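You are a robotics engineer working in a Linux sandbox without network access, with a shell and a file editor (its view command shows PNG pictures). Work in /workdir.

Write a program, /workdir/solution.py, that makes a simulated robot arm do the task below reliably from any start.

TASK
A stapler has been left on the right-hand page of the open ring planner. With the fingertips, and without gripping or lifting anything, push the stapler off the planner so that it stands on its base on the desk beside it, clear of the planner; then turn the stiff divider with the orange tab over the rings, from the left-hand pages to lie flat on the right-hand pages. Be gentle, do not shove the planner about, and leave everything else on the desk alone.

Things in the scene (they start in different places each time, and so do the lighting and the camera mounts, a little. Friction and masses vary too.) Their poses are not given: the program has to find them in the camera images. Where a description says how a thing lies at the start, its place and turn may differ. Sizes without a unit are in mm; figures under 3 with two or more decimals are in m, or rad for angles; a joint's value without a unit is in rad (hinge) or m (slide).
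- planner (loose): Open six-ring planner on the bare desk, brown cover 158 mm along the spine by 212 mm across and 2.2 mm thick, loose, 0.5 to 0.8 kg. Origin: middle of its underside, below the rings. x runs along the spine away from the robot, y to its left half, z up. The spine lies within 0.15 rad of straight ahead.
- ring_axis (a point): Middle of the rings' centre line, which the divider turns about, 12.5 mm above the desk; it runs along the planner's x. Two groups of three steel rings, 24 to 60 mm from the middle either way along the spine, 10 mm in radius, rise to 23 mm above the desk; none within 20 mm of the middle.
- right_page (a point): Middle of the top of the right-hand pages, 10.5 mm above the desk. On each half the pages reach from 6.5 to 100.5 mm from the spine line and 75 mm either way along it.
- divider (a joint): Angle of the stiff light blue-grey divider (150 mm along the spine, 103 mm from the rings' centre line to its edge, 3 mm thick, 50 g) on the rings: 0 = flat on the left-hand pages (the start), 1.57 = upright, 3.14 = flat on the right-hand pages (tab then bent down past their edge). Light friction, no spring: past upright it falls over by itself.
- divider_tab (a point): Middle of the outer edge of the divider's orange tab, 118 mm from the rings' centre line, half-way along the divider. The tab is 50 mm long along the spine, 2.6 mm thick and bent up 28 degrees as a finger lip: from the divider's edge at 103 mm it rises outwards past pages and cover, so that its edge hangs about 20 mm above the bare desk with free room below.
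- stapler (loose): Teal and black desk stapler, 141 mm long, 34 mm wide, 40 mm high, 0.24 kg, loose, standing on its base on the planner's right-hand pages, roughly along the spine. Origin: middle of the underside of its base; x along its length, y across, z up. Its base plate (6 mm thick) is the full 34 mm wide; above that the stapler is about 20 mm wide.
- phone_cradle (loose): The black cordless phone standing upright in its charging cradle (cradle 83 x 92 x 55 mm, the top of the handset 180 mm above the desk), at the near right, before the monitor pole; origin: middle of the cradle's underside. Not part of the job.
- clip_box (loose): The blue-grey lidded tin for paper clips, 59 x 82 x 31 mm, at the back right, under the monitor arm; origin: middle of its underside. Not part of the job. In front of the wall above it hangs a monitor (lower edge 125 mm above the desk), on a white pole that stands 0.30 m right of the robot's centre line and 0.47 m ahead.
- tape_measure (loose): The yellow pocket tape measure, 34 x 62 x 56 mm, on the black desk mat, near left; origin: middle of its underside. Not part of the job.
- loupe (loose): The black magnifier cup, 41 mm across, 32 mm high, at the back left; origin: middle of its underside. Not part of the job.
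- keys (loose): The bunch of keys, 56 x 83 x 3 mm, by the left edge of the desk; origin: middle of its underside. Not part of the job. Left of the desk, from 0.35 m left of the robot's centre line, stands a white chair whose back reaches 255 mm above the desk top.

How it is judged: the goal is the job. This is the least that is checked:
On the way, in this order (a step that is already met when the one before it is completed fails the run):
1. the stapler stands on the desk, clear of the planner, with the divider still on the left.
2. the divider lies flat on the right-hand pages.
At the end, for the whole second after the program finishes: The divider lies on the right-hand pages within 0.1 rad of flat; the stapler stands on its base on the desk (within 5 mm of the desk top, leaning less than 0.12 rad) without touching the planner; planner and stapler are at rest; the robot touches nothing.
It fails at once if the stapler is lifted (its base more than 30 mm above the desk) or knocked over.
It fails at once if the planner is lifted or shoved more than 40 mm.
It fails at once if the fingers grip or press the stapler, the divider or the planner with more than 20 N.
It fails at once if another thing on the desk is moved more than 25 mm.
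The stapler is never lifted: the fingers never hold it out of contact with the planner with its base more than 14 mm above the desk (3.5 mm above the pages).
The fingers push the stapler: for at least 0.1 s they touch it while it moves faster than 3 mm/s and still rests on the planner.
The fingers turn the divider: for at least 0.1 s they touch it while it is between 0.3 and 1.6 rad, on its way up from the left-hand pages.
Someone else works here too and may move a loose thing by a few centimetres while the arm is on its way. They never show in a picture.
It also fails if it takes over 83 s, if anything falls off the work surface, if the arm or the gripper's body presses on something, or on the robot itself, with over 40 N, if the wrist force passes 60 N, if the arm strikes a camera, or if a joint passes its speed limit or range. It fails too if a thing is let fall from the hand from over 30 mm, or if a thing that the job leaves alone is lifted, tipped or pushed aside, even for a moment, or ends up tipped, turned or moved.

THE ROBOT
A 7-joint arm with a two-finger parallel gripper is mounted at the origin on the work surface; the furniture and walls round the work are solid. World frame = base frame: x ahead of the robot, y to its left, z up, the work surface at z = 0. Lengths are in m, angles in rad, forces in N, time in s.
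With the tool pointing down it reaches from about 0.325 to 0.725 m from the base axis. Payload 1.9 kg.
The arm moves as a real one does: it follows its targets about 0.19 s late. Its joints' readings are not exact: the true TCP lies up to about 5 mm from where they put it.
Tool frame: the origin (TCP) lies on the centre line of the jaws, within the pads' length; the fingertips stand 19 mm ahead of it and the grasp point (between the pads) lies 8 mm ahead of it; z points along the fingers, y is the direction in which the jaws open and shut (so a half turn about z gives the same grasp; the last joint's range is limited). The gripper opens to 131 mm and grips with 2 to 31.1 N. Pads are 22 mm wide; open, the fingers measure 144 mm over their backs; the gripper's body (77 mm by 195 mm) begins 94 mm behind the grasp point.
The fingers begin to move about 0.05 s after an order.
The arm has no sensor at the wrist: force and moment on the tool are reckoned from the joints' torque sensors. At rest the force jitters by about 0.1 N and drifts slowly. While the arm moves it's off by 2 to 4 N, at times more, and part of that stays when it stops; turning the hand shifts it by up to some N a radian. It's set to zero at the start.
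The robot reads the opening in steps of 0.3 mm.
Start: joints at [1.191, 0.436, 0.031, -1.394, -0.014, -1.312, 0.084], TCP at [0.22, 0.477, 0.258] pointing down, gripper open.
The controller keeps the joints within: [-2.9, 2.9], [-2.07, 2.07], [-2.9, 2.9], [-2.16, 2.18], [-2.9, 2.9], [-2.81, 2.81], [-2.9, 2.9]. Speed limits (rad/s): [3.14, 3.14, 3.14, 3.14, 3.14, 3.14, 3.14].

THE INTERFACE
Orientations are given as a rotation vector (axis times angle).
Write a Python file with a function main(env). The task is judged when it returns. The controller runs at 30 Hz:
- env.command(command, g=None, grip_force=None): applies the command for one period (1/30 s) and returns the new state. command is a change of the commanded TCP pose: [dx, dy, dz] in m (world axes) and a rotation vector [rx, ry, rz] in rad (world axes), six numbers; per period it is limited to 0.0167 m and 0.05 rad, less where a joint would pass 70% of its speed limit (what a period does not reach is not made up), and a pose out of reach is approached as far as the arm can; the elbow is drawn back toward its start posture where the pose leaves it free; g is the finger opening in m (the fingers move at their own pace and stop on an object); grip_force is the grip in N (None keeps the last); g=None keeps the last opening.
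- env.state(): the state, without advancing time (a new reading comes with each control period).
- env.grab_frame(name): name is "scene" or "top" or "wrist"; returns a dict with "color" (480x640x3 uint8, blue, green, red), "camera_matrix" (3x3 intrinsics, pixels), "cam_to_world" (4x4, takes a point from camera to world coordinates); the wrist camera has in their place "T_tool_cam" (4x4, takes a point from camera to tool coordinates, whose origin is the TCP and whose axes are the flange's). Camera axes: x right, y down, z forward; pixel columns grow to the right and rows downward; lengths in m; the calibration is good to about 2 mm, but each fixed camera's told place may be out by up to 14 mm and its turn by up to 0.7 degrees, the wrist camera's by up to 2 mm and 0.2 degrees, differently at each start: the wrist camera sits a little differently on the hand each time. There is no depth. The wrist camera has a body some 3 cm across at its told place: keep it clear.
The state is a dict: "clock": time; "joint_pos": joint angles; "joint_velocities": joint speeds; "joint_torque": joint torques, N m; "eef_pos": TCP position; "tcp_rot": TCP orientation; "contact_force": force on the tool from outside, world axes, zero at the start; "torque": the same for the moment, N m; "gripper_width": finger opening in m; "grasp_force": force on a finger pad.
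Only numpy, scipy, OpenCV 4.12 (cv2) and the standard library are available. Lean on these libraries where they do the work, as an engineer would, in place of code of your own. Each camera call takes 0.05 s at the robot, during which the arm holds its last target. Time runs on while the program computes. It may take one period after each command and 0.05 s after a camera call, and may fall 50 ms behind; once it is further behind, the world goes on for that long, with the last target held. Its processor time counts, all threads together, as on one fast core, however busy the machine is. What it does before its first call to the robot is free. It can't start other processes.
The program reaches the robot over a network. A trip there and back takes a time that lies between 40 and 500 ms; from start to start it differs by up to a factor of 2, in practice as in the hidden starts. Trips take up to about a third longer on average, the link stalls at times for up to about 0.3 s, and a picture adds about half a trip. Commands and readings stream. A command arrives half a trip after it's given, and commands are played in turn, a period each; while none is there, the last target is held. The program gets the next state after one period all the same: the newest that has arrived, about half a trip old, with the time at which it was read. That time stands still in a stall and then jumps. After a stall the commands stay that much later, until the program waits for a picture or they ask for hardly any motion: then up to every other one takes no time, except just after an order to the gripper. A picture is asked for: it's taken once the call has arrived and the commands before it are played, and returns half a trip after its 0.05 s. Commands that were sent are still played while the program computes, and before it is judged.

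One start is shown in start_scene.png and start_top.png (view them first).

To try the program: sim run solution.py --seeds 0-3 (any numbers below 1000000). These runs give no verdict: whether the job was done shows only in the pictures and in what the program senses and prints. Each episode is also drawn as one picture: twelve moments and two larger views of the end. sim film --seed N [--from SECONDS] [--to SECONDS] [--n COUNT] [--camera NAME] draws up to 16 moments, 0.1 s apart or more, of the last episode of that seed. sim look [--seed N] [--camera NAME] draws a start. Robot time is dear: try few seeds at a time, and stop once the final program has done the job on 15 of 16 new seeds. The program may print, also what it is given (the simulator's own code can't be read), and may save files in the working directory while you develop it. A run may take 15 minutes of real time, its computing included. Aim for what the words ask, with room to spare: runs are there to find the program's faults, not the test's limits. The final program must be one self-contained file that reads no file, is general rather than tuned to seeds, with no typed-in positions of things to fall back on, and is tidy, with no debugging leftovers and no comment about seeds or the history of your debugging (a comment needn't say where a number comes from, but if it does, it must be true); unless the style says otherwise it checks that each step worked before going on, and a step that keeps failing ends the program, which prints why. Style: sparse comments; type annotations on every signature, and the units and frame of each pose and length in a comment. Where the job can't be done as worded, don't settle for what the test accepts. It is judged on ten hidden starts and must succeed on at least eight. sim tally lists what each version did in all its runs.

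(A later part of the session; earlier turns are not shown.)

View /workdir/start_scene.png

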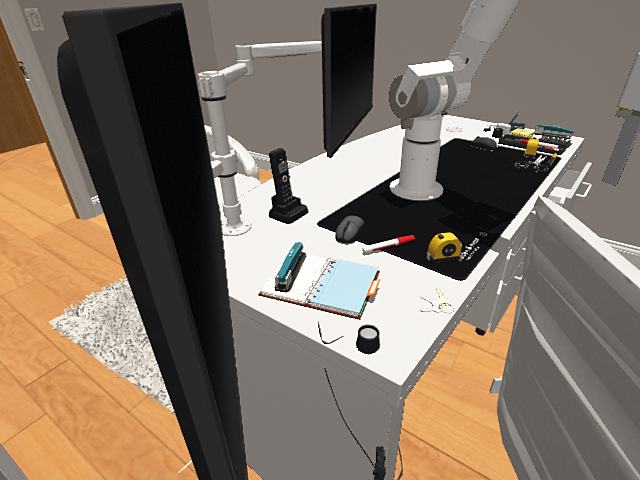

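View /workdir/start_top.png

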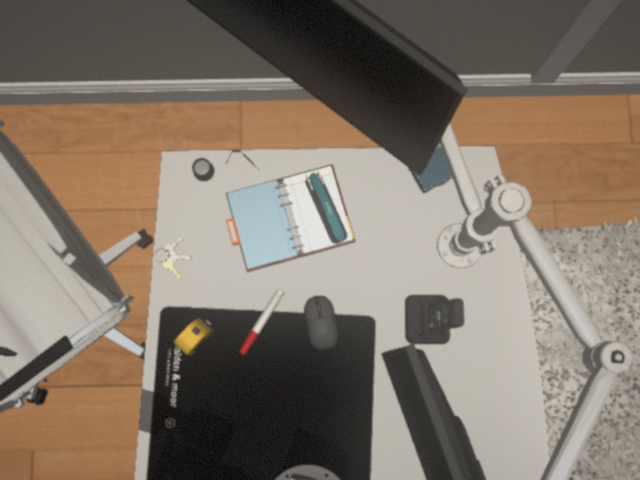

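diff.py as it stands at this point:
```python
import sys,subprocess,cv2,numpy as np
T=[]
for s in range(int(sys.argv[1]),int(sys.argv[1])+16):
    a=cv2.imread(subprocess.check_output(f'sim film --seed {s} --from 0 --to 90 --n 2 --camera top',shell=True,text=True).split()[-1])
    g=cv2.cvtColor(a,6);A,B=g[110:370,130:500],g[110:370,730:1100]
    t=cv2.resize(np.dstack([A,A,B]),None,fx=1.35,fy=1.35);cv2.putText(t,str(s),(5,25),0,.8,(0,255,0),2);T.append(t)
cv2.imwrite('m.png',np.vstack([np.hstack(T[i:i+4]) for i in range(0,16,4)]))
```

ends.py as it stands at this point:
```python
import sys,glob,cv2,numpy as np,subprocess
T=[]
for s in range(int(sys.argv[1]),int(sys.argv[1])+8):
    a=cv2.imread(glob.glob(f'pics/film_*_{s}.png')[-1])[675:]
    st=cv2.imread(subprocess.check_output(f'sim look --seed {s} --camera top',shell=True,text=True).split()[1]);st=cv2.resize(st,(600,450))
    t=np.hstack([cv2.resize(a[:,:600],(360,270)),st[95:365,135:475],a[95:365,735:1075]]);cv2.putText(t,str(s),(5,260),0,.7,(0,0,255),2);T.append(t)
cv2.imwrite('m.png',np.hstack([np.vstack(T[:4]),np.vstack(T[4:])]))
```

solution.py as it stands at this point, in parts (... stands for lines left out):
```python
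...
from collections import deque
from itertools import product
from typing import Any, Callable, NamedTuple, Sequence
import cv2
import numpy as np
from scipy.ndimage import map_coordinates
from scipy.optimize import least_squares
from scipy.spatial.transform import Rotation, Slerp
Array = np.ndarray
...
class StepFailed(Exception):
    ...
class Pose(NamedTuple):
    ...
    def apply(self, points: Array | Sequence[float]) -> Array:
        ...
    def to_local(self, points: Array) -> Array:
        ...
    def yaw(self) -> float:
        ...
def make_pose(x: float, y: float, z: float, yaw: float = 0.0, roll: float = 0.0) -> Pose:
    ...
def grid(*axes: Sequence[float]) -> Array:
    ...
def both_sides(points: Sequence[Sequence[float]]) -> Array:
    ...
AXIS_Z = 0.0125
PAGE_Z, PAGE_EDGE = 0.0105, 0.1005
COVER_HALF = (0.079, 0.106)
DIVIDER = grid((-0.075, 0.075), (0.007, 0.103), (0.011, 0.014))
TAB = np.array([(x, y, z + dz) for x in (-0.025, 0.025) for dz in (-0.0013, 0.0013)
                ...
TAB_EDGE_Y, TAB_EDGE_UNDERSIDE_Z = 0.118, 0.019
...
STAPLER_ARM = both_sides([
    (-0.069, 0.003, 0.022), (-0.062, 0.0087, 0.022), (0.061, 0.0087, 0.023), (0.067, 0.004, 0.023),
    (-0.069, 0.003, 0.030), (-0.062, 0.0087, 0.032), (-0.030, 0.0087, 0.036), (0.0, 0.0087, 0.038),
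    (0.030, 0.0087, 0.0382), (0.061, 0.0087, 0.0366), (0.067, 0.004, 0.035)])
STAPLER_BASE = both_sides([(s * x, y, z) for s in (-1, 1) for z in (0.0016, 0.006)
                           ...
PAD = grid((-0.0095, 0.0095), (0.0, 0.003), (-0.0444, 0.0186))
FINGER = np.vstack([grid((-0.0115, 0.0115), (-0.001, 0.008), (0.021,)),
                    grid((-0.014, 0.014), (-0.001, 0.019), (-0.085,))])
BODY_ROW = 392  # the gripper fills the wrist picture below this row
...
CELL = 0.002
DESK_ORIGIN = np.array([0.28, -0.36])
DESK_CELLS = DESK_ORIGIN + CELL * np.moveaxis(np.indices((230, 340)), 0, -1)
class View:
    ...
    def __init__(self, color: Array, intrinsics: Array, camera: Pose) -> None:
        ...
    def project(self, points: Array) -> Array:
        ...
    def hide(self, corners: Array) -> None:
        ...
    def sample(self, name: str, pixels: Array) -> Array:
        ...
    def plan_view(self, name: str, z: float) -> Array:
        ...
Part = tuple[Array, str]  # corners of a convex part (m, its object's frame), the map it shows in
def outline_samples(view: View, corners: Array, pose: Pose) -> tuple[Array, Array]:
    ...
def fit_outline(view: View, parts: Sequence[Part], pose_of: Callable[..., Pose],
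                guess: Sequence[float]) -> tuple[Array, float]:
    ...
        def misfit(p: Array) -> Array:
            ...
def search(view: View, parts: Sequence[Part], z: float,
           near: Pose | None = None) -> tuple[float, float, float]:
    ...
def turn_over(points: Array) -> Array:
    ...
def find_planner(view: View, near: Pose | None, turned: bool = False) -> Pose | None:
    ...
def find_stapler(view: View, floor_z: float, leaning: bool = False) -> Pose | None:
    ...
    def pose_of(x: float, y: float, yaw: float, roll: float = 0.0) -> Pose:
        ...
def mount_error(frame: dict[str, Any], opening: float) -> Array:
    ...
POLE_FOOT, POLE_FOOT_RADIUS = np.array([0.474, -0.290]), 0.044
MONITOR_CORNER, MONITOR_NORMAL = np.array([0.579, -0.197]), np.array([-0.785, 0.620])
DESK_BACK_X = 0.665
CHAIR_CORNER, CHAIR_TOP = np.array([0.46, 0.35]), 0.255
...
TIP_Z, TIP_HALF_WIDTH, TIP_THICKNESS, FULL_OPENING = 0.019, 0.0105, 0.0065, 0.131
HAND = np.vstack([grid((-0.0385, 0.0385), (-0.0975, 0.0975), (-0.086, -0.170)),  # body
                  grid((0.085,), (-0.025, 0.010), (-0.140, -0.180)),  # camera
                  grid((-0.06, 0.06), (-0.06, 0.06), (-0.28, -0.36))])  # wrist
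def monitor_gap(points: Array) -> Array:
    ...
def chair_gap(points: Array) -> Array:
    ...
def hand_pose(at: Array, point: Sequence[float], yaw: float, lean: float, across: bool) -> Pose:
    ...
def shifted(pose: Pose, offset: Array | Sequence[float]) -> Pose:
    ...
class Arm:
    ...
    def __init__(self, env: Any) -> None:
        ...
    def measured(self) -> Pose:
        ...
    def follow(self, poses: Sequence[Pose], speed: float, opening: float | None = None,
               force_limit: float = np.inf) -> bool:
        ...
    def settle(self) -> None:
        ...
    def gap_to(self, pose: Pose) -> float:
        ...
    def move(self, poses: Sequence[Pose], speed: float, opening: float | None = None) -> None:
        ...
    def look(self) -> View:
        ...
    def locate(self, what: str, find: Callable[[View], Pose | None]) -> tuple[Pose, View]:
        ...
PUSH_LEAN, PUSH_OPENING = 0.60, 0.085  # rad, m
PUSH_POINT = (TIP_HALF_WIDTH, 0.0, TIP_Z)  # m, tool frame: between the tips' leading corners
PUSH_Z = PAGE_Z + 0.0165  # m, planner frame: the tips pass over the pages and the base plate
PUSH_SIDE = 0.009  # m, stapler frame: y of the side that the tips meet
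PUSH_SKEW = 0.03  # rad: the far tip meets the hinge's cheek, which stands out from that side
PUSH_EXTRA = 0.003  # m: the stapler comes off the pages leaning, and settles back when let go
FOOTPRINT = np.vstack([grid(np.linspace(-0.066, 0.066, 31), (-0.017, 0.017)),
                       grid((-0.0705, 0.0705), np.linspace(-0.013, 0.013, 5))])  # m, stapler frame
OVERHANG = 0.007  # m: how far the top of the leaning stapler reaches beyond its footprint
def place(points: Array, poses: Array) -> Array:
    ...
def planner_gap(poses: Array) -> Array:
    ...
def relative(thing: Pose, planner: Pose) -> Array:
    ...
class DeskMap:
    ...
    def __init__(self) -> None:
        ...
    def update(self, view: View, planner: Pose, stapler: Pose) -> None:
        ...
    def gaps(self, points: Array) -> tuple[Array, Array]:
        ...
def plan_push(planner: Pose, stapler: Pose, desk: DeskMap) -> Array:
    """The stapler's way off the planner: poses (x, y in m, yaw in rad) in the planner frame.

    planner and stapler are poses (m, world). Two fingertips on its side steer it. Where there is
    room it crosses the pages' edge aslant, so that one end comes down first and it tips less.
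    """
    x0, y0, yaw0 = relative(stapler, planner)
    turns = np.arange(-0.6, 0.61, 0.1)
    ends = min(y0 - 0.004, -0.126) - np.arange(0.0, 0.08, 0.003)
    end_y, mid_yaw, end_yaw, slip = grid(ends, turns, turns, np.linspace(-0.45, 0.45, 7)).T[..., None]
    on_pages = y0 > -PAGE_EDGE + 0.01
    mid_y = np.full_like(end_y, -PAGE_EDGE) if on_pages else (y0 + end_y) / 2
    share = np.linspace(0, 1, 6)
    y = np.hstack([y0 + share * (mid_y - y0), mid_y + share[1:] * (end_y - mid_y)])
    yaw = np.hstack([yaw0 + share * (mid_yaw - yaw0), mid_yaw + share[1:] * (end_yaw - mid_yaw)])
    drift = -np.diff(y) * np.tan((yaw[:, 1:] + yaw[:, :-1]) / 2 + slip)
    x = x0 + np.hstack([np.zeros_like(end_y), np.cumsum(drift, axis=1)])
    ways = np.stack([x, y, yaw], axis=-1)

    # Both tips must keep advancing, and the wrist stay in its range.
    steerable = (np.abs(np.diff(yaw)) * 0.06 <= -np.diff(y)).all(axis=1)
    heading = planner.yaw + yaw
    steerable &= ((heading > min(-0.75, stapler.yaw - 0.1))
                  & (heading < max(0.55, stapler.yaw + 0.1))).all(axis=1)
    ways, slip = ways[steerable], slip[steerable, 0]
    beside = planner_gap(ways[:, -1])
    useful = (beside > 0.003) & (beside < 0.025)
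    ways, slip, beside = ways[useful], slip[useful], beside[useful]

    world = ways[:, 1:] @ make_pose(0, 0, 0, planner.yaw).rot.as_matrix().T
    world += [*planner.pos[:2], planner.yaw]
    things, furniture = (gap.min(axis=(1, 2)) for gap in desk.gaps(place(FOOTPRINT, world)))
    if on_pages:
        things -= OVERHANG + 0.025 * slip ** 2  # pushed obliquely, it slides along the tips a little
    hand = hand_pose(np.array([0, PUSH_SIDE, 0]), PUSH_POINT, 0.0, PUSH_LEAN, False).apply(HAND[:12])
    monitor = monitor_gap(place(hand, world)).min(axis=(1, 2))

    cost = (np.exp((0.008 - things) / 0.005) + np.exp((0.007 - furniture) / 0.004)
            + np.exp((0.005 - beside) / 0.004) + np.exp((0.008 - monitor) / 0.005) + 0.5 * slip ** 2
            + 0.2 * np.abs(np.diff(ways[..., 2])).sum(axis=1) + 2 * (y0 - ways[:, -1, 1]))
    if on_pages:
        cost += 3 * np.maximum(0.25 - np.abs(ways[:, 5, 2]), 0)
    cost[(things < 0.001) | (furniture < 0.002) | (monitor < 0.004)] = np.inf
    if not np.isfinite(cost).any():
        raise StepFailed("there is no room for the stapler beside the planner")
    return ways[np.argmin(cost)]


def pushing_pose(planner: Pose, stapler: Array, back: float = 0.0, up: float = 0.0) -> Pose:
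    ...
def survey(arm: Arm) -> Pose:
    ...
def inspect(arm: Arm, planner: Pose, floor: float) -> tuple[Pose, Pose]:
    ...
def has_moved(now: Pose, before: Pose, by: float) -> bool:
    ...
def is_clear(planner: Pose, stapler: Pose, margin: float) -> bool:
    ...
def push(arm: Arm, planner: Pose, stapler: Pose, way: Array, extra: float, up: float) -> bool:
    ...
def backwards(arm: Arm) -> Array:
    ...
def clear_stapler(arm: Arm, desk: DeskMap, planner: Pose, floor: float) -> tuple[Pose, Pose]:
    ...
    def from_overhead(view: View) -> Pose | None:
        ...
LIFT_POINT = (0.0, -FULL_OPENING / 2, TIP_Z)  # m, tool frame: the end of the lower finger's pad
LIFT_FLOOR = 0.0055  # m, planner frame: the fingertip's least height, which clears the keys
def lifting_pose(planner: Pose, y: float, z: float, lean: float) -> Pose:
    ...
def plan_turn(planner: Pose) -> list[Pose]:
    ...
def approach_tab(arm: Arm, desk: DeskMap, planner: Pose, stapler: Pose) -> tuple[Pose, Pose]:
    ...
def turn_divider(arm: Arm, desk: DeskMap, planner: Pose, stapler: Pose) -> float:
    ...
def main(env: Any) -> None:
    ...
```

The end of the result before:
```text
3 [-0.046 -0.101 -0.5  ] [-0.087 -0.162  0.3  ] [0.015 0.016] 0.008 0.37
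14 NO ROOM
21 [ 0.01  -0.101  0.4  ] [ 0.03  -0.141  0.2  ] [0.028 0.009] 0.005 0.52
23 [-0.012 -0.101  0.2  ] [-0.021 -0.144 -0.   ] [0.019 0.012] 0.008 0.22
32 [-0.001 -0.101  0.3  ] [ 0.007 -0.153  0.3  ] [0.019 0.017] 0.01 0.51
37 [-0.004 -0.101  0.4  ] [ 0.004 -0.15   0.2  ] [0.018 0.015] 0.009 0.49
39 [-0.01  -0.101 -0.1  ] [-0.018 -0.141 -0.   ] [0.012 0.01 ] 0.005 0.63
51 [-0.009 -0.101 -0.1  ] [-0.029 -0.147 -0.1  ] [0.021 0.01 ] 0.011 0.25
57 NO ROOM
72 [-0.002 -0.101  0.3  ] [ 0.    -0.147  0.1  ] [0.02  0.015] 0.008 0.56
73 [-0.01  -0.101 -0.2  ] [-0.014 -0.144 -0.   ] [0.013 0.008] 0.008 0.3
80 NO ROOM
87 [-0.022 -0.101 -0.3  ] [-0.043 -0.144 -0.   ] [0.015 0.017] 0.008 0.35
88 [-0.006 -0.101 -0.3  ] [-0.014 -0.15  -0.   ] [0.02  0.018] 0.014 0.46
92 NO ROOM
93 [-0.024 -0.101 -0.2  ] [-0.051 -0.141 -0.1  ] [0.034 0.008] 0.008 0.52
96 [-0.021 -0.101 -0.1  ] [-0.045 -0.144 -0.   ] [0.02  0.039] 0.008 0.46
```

```bash
cd /workdir; sim run dev3.py --seeds 1003,1009,96,3 | grep -v drawn; sim tally | tail -1; f=$(sim film --seed 96 --from 16.2 --to 21.5 --n 16 --camera wrist | cut -d' ' -f2); cp $f m.png
```

View /workdir/m.png

```text
seed 1003: ran (49.8 s, 1.94 s of it while the program computed)
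  peaks (forces smoothed over 0.04 s; joint_speed as a share of its limit): {'wrist_N': 4.68, 'joint_speed': 0.41}
  printed:
    at [ 0.0023 -0.0611  0.031 ] -0.0623
    plan 5076 [[0.002, -0.061, 0.031], [-0.031, -0.1, -0.5], [-0.064, -0.135, -0.1]] [0.0131, 0.0118] 0.003
    at [-0.0616 -0.1304 -0.0977] -0.0016
    at [-0.0614 -0.1306 -0.0971] -0.0015
    plan 5075 [[-0.061, -0.131, -0.097], [-0.063, -0.134, -0.1], [-0.064, -0.138, -0.1]] [0.0179, 0.0094] 0.0056
    at [-0.0642 -0.1387 -0.098 ] 0.0066
    Done: the divider is turned and the stapler stands 8 mm clear.
seed 1009: ran (38.53 s, 1.4 s of it while the program computed)
  peaks (forces smoothed over 0.04 s; joint_speed as a share of its limit): {'wrist_N': 8.91, 'joint_speed': 0.43}
  printed:
    at [ 0.0035 -0.0625  0.0014] -0.0606
    plan 5104 [[0.004, -0.062, 0.001], [-0.015, -0.1, -0.3], [-0.053, -0.156, -0.3]] [0.0458, 0.0644] 0.0231
    at [-0.0506 -0.1533 -0.3003] 0.0199
    Done: the divider is turned and the stapler stands 21 mm clear.
seed 96: ran (38.0 s, 1.52 s of it while the program computed)
  peaks (forces smoothed over 0.04 s; joint_speed as a share of its limit): {'wrist_N': 4.19, 'joint_speed': 0.37}
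  printed:
    at [ 0.0002 -0.0616  0.1415] -0.0637
    plan 5438 [[0.0, -0.062, 0.142], [-0.02, -0.1, -0.2], [-0.049, -0.147, -0.0]] [0.0219, 0.0437] 0.011
    at [-0.0448 -0.1432 -0.0029] 0.0072
    Done: the divider is turned and the stapler stands 8 mm clear.
seed 3: ran (37.63 s, 1.48 s of it while the program computed)
  peaks (forces smoothed over 0.04 s; joint_speed as a share of its limit): {'wrist_N': 7.27, 'joint_speed': 0.4}
  printed:
    at [-0.0051 -0.0644 -0.0996] -0.0598
    plan 5563 [[-0.005, -0.064, -0.1], [-0.016, -0.1, -0.2], [-0.027, -0.141, -0.0]] [0.0098, 0.0313] 0.005
    at [-0.0263 -0.1391  0.0007] 0.0031
    Done: the divider is turned and the stapler stands 4 mm clear.
4 run
The program as it stands hasn't run.
```

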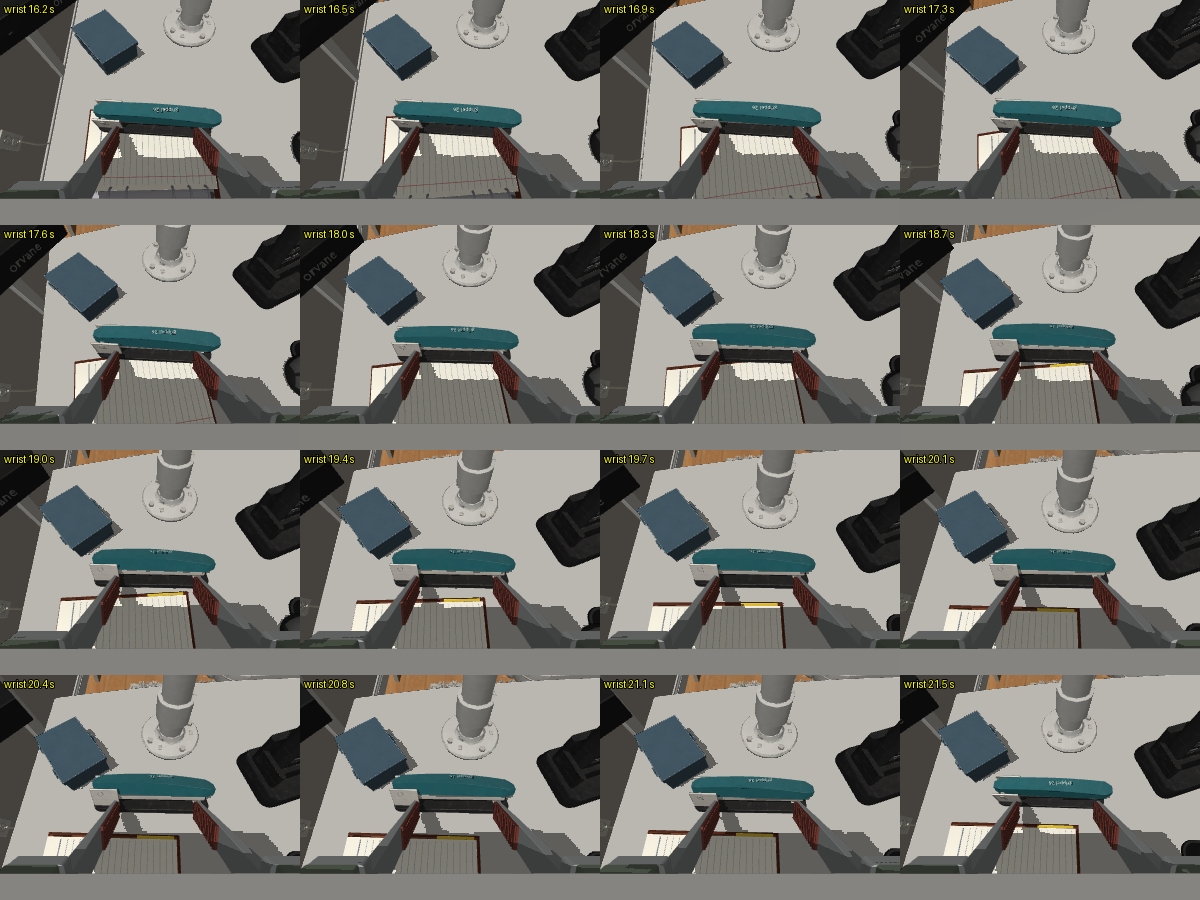

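```bash
cd /workdir; sed 's/grid(ends, turns, turns,/grid(ends, (0.0,), turns,/' dev3.py > dev4.py; sim run dev4.py --seeds 5,1009 | grep -v drawn; sim tally | tail -4; python3 - <<'E'
import old,solution as m,pickle,numpy as np
p,s,t=pickle.load(open('d/plan_5076.pk','rb'));d=old.DeskMap();d.taken=t;p=old.Pose(*p);w=old.plan_push(p,old.Pose(*s),d.room());print(w[[0,5,-1]].round(3))
D=m.DeskMap();D.taken=t;W=w@m.make_pose(0,0,0,p.yaw).rot.as_matrix().T+[*p.pos[:2],p.yaw];print(D.gaps(m.place(m.FOOTPRINT,W))[0].min(1).round(4))
E
f=$(sim film --seed 5 --from 16.2 --to 21 --n 16 --camera wrist | cut -d' ' -f2); cp $f m.png
```

View /workdir/m.png

```text
seed 5: ran (38.29 s, 0.96 s of it while the program computed)
  peaks (forces smoothed over 0.04 s; joint_speed as a share of its limit): {'wrist_N': 3.95, 'joint_speed': 0.38}
  printed:
    at [-0.0049 -0.0646 -0.1307] -0.0599
    plan 5148 [[-0.005, -0.065, -0.131], [-0.002, -0.1, 0.0], [0.007, -0.159, -0.0]] [0.0369, 0.1045] 0.023
    at [ 0.0065 -0.1539 -0.0064] 0.0177
    Done: the divider is turned and the stapler stands 19 mm clear.
seed 1009: ran (37.13 s, 1.03 s of it while the program computed)
  peaks (forces smoothed over 0.04 s; joint_speed as a share of its limit): {'wrist_N': 6.08, 'joint_speed': 0.43}
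  printed:
    at [ 0.0035 -0.0625  0.0014] -0.0606
    plan 5104 [[0.004, -0.062, 0.001], [-0.002, -0.1, 0.0], [-0.011, -0.159, -0.0]] [0.0485, 0.0538] 0.023
    at [-1.090e-02 -1.553e-01 -1.000e-04] 0.0192
    Done: the divider is turned and the stapler stands 20 mm clear.
2 run
version 10, solution.py: 16 runs, on seeds 1000-1015; peak wrist force 9 N, highest fall 0 mm, largest shift of a thing to be left alone 11 mm
version 11, dev3.py: 4 runs, on seeds 3,96,1003,1009; peak wrist force 9 N, highest fall 0 mm, largest shift of a thing to be left alone 0 mm
version 12, dev4.py: 2 runs, on seeds 5,1009; peak wrist force 6 N, highest fall 0 mm, largest shift of a thing to be left alone 0 mm
The program as it stands hasn't run.
[[ 0.002 -0.061  0.031]
 [-0.024 -0.1   -0.3  ]
 [-0.058 -0.141 -0.2  ]]
[0.0707 0.0718 0.0618 0.0503 0.0378 0.0243 0.0162 0.0105 0.0074 0.0078
 0.0116]
```

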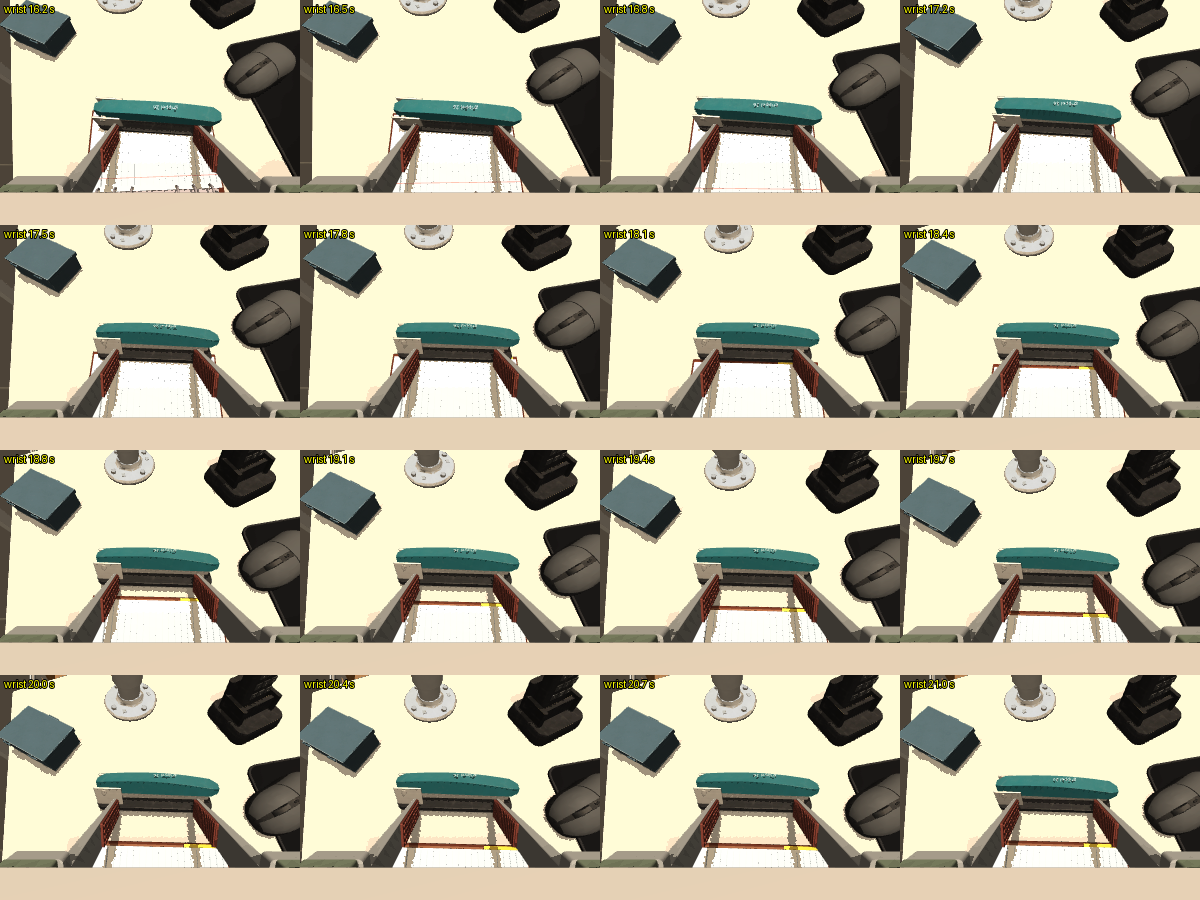

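```bash
cd /workdir; sim run solution.py --seeds 2000-2015 | grep -v "drawn\|printed"; sim tally | tail -1; python3 diff.py 2000; cp m.png m2.png; python3 - <<'E'
import glob,cv2,numpy as np
T=[]
for s in range(2000,2016):
    t=cv2.imread(glob.glob(f'pics/film_*_{s}.png')[-1])[675:1025,90:590].copy();cv2.putText(t,str(s),(5,30),0,.8,(0,0,255),2);T.append(t)
cv2.imwrite('m.png',np.vstack([np.hstack(T[i:i+4]) for i in range(0,16,4)]))
E
```

View /workdir/m.png

View /workdir/m2.png

```text
seed 2000: ran (38.68 s, 1.57 s of it while the program computed)
  peaks (forces smoothed over 0.04 s; joint_speed as a share of its limit): {'wrist_N': 5.24, 'joint_speed': 0.41}
    Done: the divider is turned and the stapler stands 24 mm clear.
seed 2001: ran (49.16 s, 2.11 s of it while the program computed)
  peaks (forces smoothed over 0.04 s; joint_speed as a share of its limit): {'wrist_N': 12.22, 'joint_speed': 0.42}
    The stapler resists.
    Done: the divider is turned and the stapler stands 26 mm clear.
seed 2002: ran (38.2 s, 1.23 s of it while the program computed)
  peaks (forces smoothed over 0.04 s; joint_speed as a share of its limit): {'wrist_N': 1.48, 'joint_speed': 0.35}
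    Done: the divider is turned and the stapler stands 19 mm clear.
seed 2003: ran (38.78 s, 1.59 s of it while the program computed)
  peaks (forces smoothed over 0.04 s; joint_speed as a share of its limit): {'wrist_N': 2.21, 'joint_speed': 0.36}
    Done: the divider is turned and the stapler stands 6 mm clear.
seed 2004: ran (37.23 s, 1.64 s of it while the program computed)
  peaks (forces smoothed over 0.04 s; joint_speed as a share of its limit): {'wrist_N': 2.52, 'joint_speed': 0.4}
    Done: the divider is turned and the stapler stands 21 mm clear.
seed 2005: ran (38.25 s, 1.4 s of it while the program computed)
  peaks (forces smoothed over 0.04 s; joint_speed as a share of its limit): {'wrist_N': 1.36, 'joint_speed': 0.44}
    Done: the divider is turned and the stapler stands 22 mm clear.
seed 2006: ran (37.82 s, 1.57 s of it while the program computed)
  peaks (forces smoothed over 0.04 s; joint_speed as a share of its limit): {'wrist_N': 2.11, 'joint_speed': 0.36}
    Done: the divider is turned and the stapler stands 8 mm clear.
seed 2007: ran (38.37 s, 1.26 s of it while the program computed)
  peaks (forces smoothed over 0.04 s; joint_speed as a share of its limit): {'wrist_N': 3.2, 'joint_speed': 0.47}
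    Done: the divider is turned and the stapler stands 22 mm clear.
seed 2008: ran (39.12 s, 1.78 s of it while the program computed)
  peaks (forces smoothed over 0.04 s; joint_speed as a share of its limit): {'wrist_N': 2.02, 'joint_speed': 0.39}
    Done: the divider is turned and the stapler stands 23 mm clear.
seed 2009: ran (37.66 s, 1.5 s of it while the program computed)
  peaks (forces smoothed over 0.04 s; joint_speed as a share of its limit): {'wrist_N': 2.34, 'joint_speed': 0.4}
    Done: the divider is turned and the stapler stands 22 mm clear.
seed 2010: ran (40.03 s, 1.76 s of it while the program computed)
  peaks (forces smoothed over 0.04 s; joint_speed as a share of its limit): {'wrist_N': 1.47, 'joint_speed': 0.37}
    Done: the divider is turned and the stapler stands 23 mm clear.
seed 2011: ran (38.18 s, 1.52 s of it while the program computed)
  peaks (forces smoothed over 0.04 s; joint_speed as a share of its limit): {'wrist_N': 1.35, 'joint_speed': 0.38}
    Done: the divider is turned and the stapler stands 11 mm clear.
seed 2012: ran (39.26 s, 1.9 s of it while the program computed)
  peaks (forces smoothed over 0.04 s; joint_speed as a share of its limit): {'wrist_N': 2.71, 'joint_speed': 0.4}
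    Done: the divider is turned and the stapler stands 23 mm clear.
seed 2013: ran (36.76 s, 1.23 s of it while the program computed)
  peaks (forces smoothed over 0.04 s; joint_speed as a share of its limit): {'wrist_N': 3.35, 'joint_speed': 0.45}
    Done: the divider is turned and the stapler stands 11 mm clear.
seed 2014: ran (38.84 s, 1.43 s of it while the program computed)
  peaks (forces smoothed over 0.04 s; joint_speed as a share of its limit): {'wrist_N': 3.7, 'joint_speed': 0.41}
    Done: the divider is turned and the stapler stands 20 mm clear.
seed 2015: ran (13.84 s, 1.08 s of it while the program computed)
  peaks (forces smoothed over 0.04 s; joint_speed as a share of its limit): {'wrist_N': 1.32, 'joint_speed': 0.38}
    Stopped: there is no room for the stapler beside the planner.
16 run
version 13, solution.py as it stands: 16 runs, on seeds 2000-2015; peak wrist force 12 N, highest fall 0 mm, largest shift of a thing to be left alone 0 mm
```

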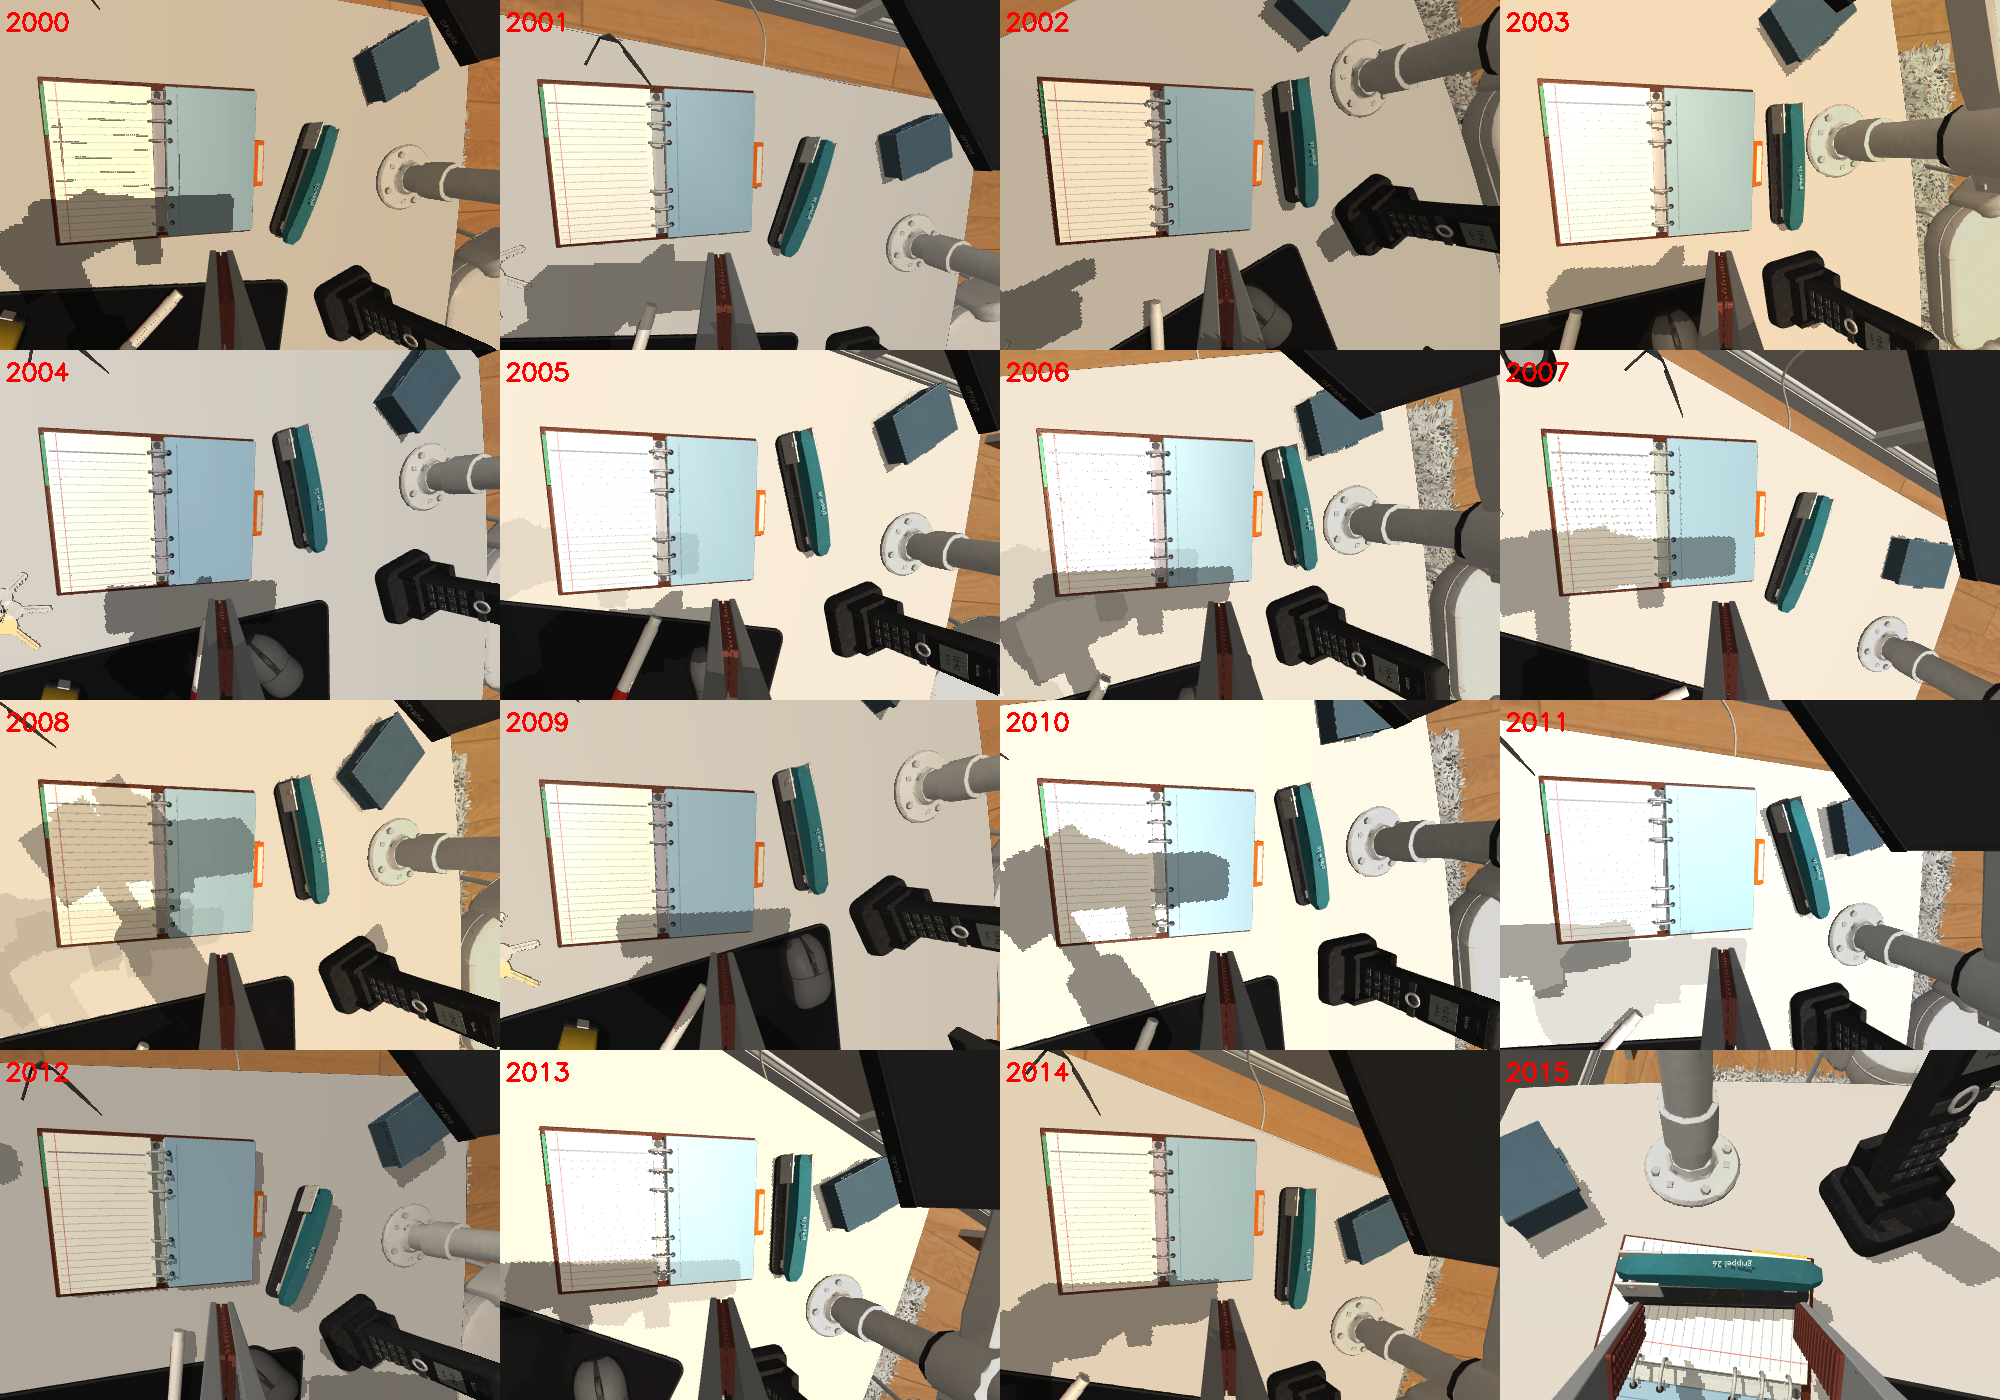

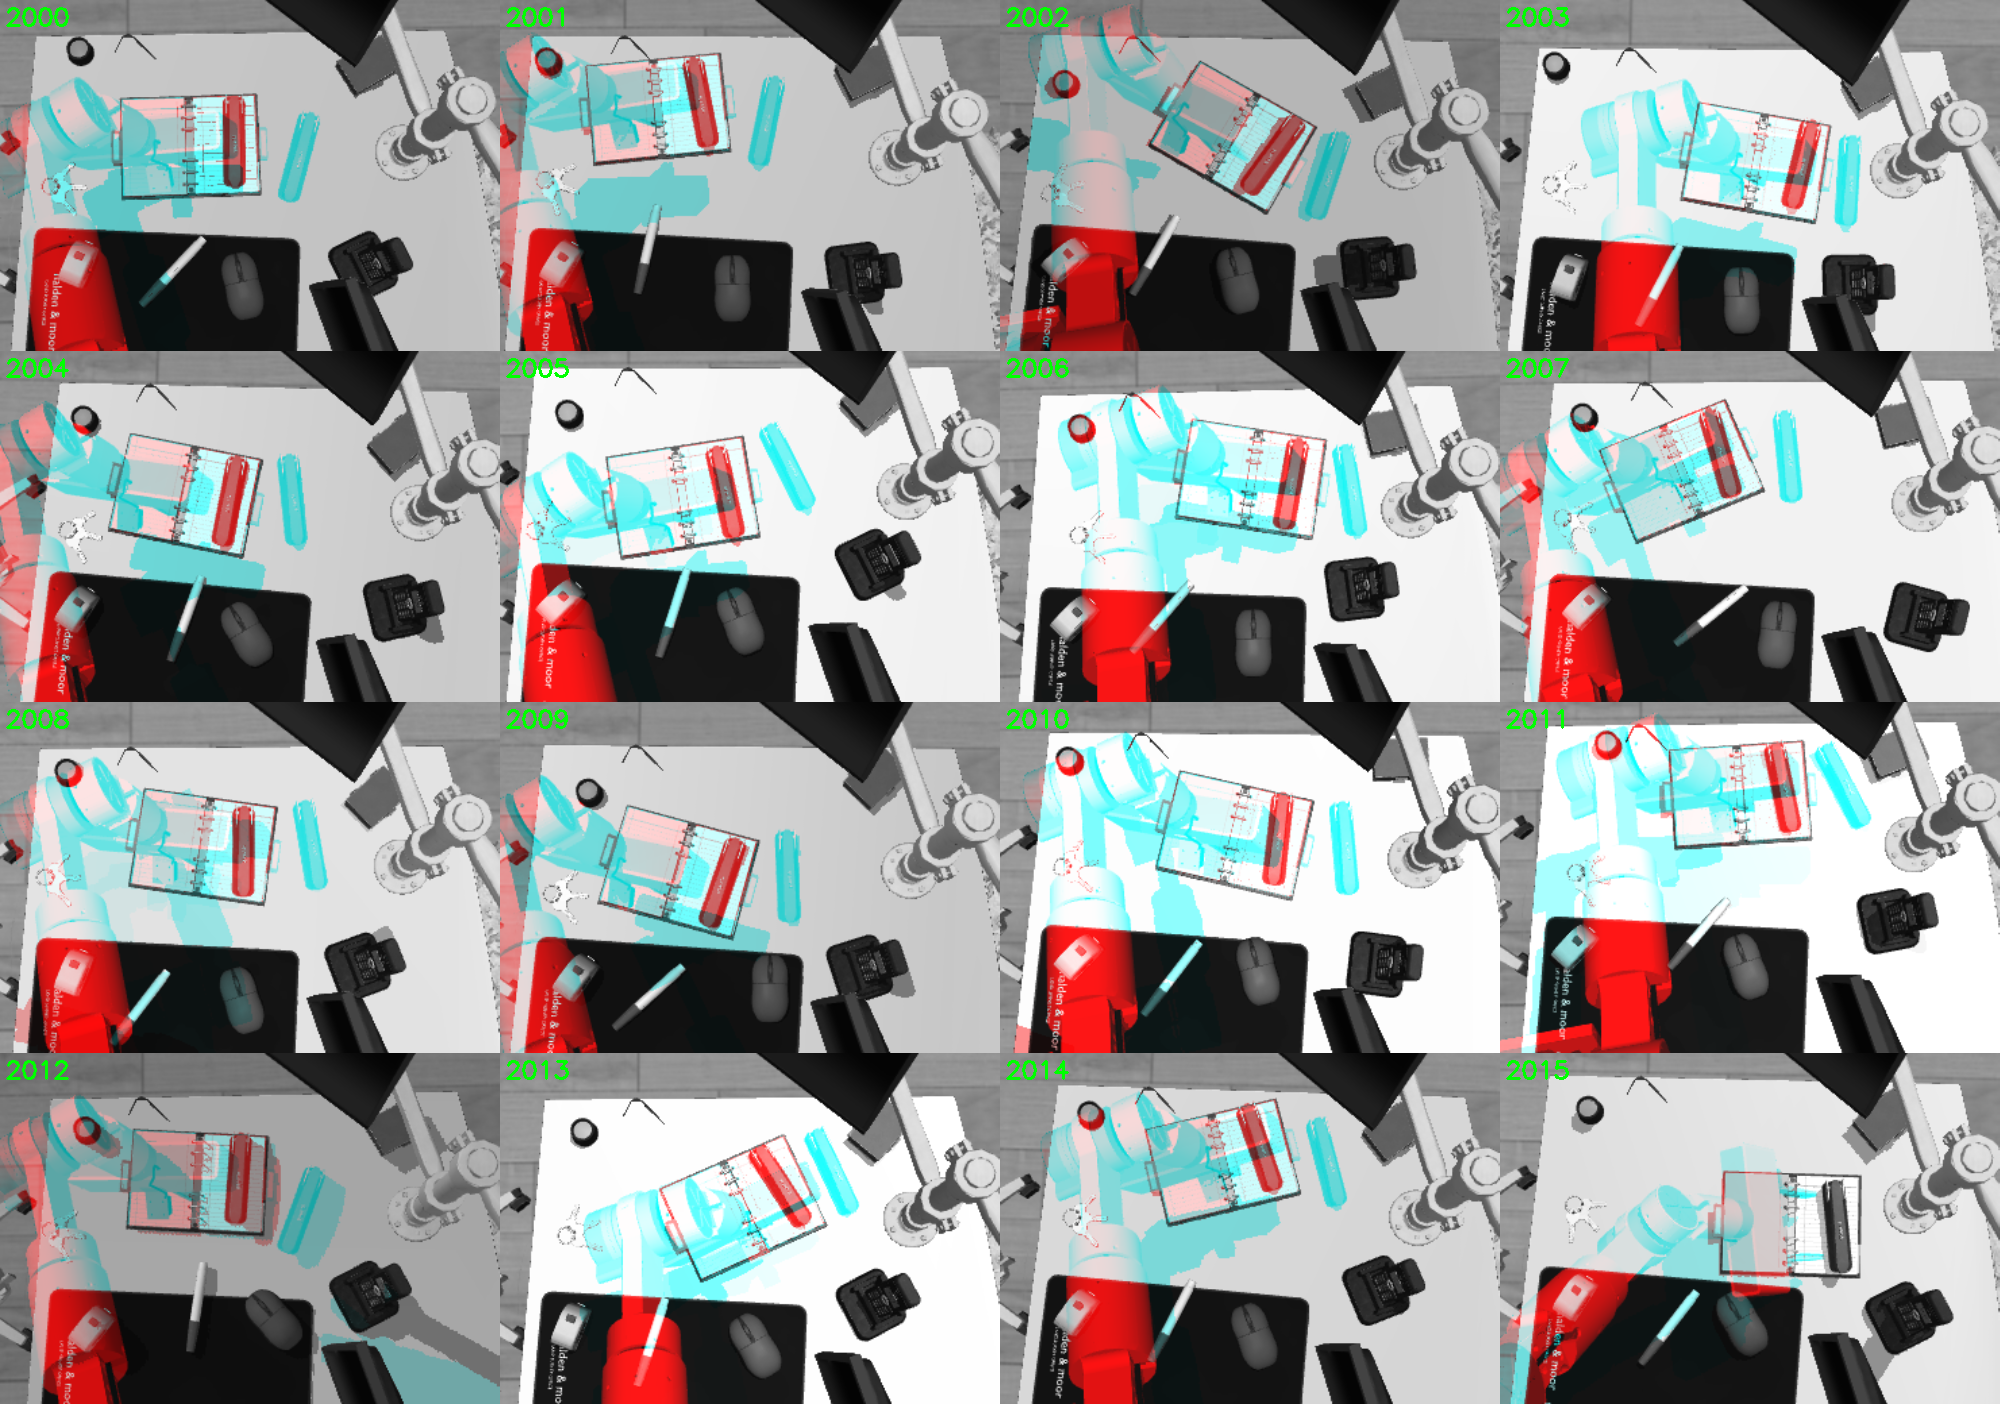

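```bash
cd /workdir; f=$(sim film --seed 2001 --from 16.5 --to 22.5 --n 16 --camera wrist | cut -d' ' -f2); cp $f m.png; python3 - <<'E'
import ast
t=ast.parse(open('solution.py').read())
print([f.name for f in ast.walk(t) if isinstance(f,ast.FunctionDef) and (f.returns is None or any(a.annotation is None and a.arg!='self' for a in f.args.args))])
E
grep -nE "DBG|seed|open\(" solution.py; wc -l solution.py
```

View /workdir/m.png

```text
[]
662 solution.py
```

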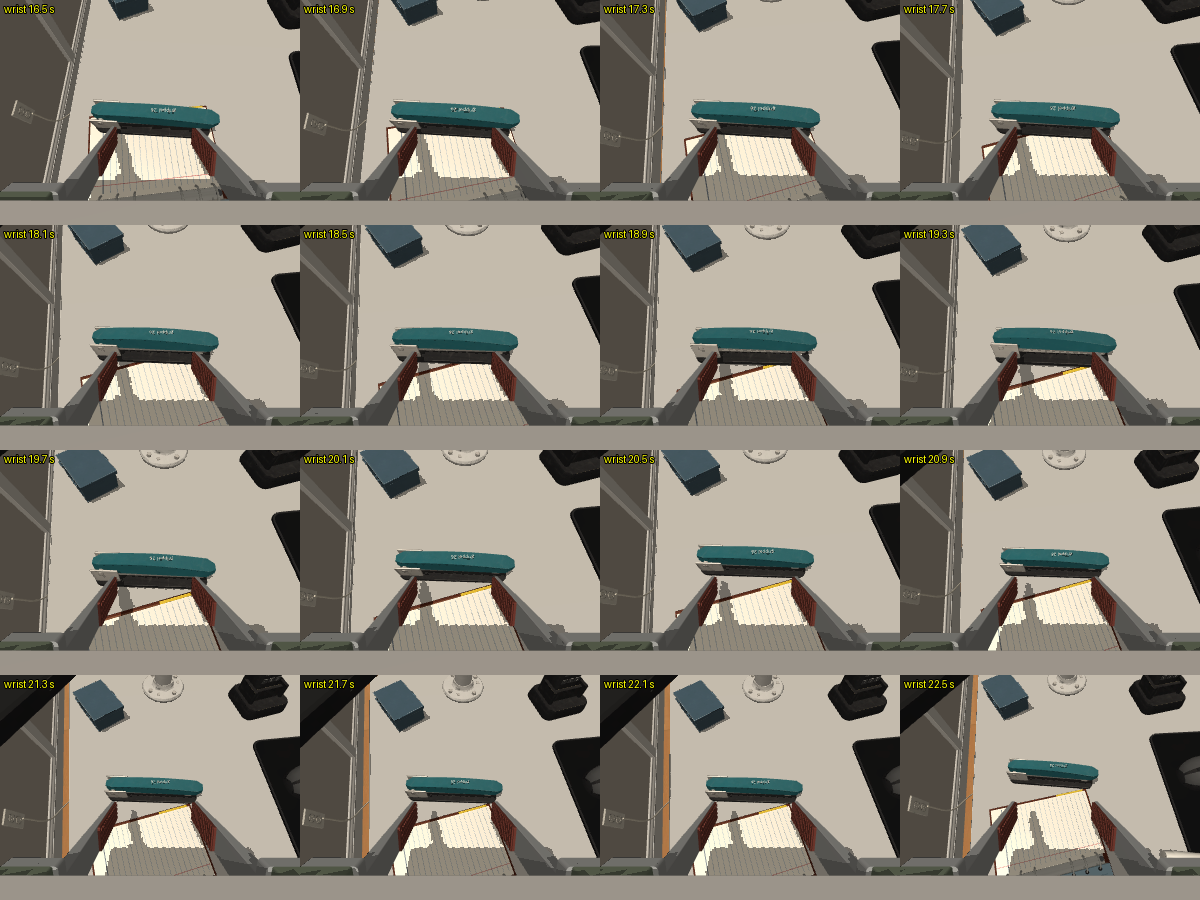

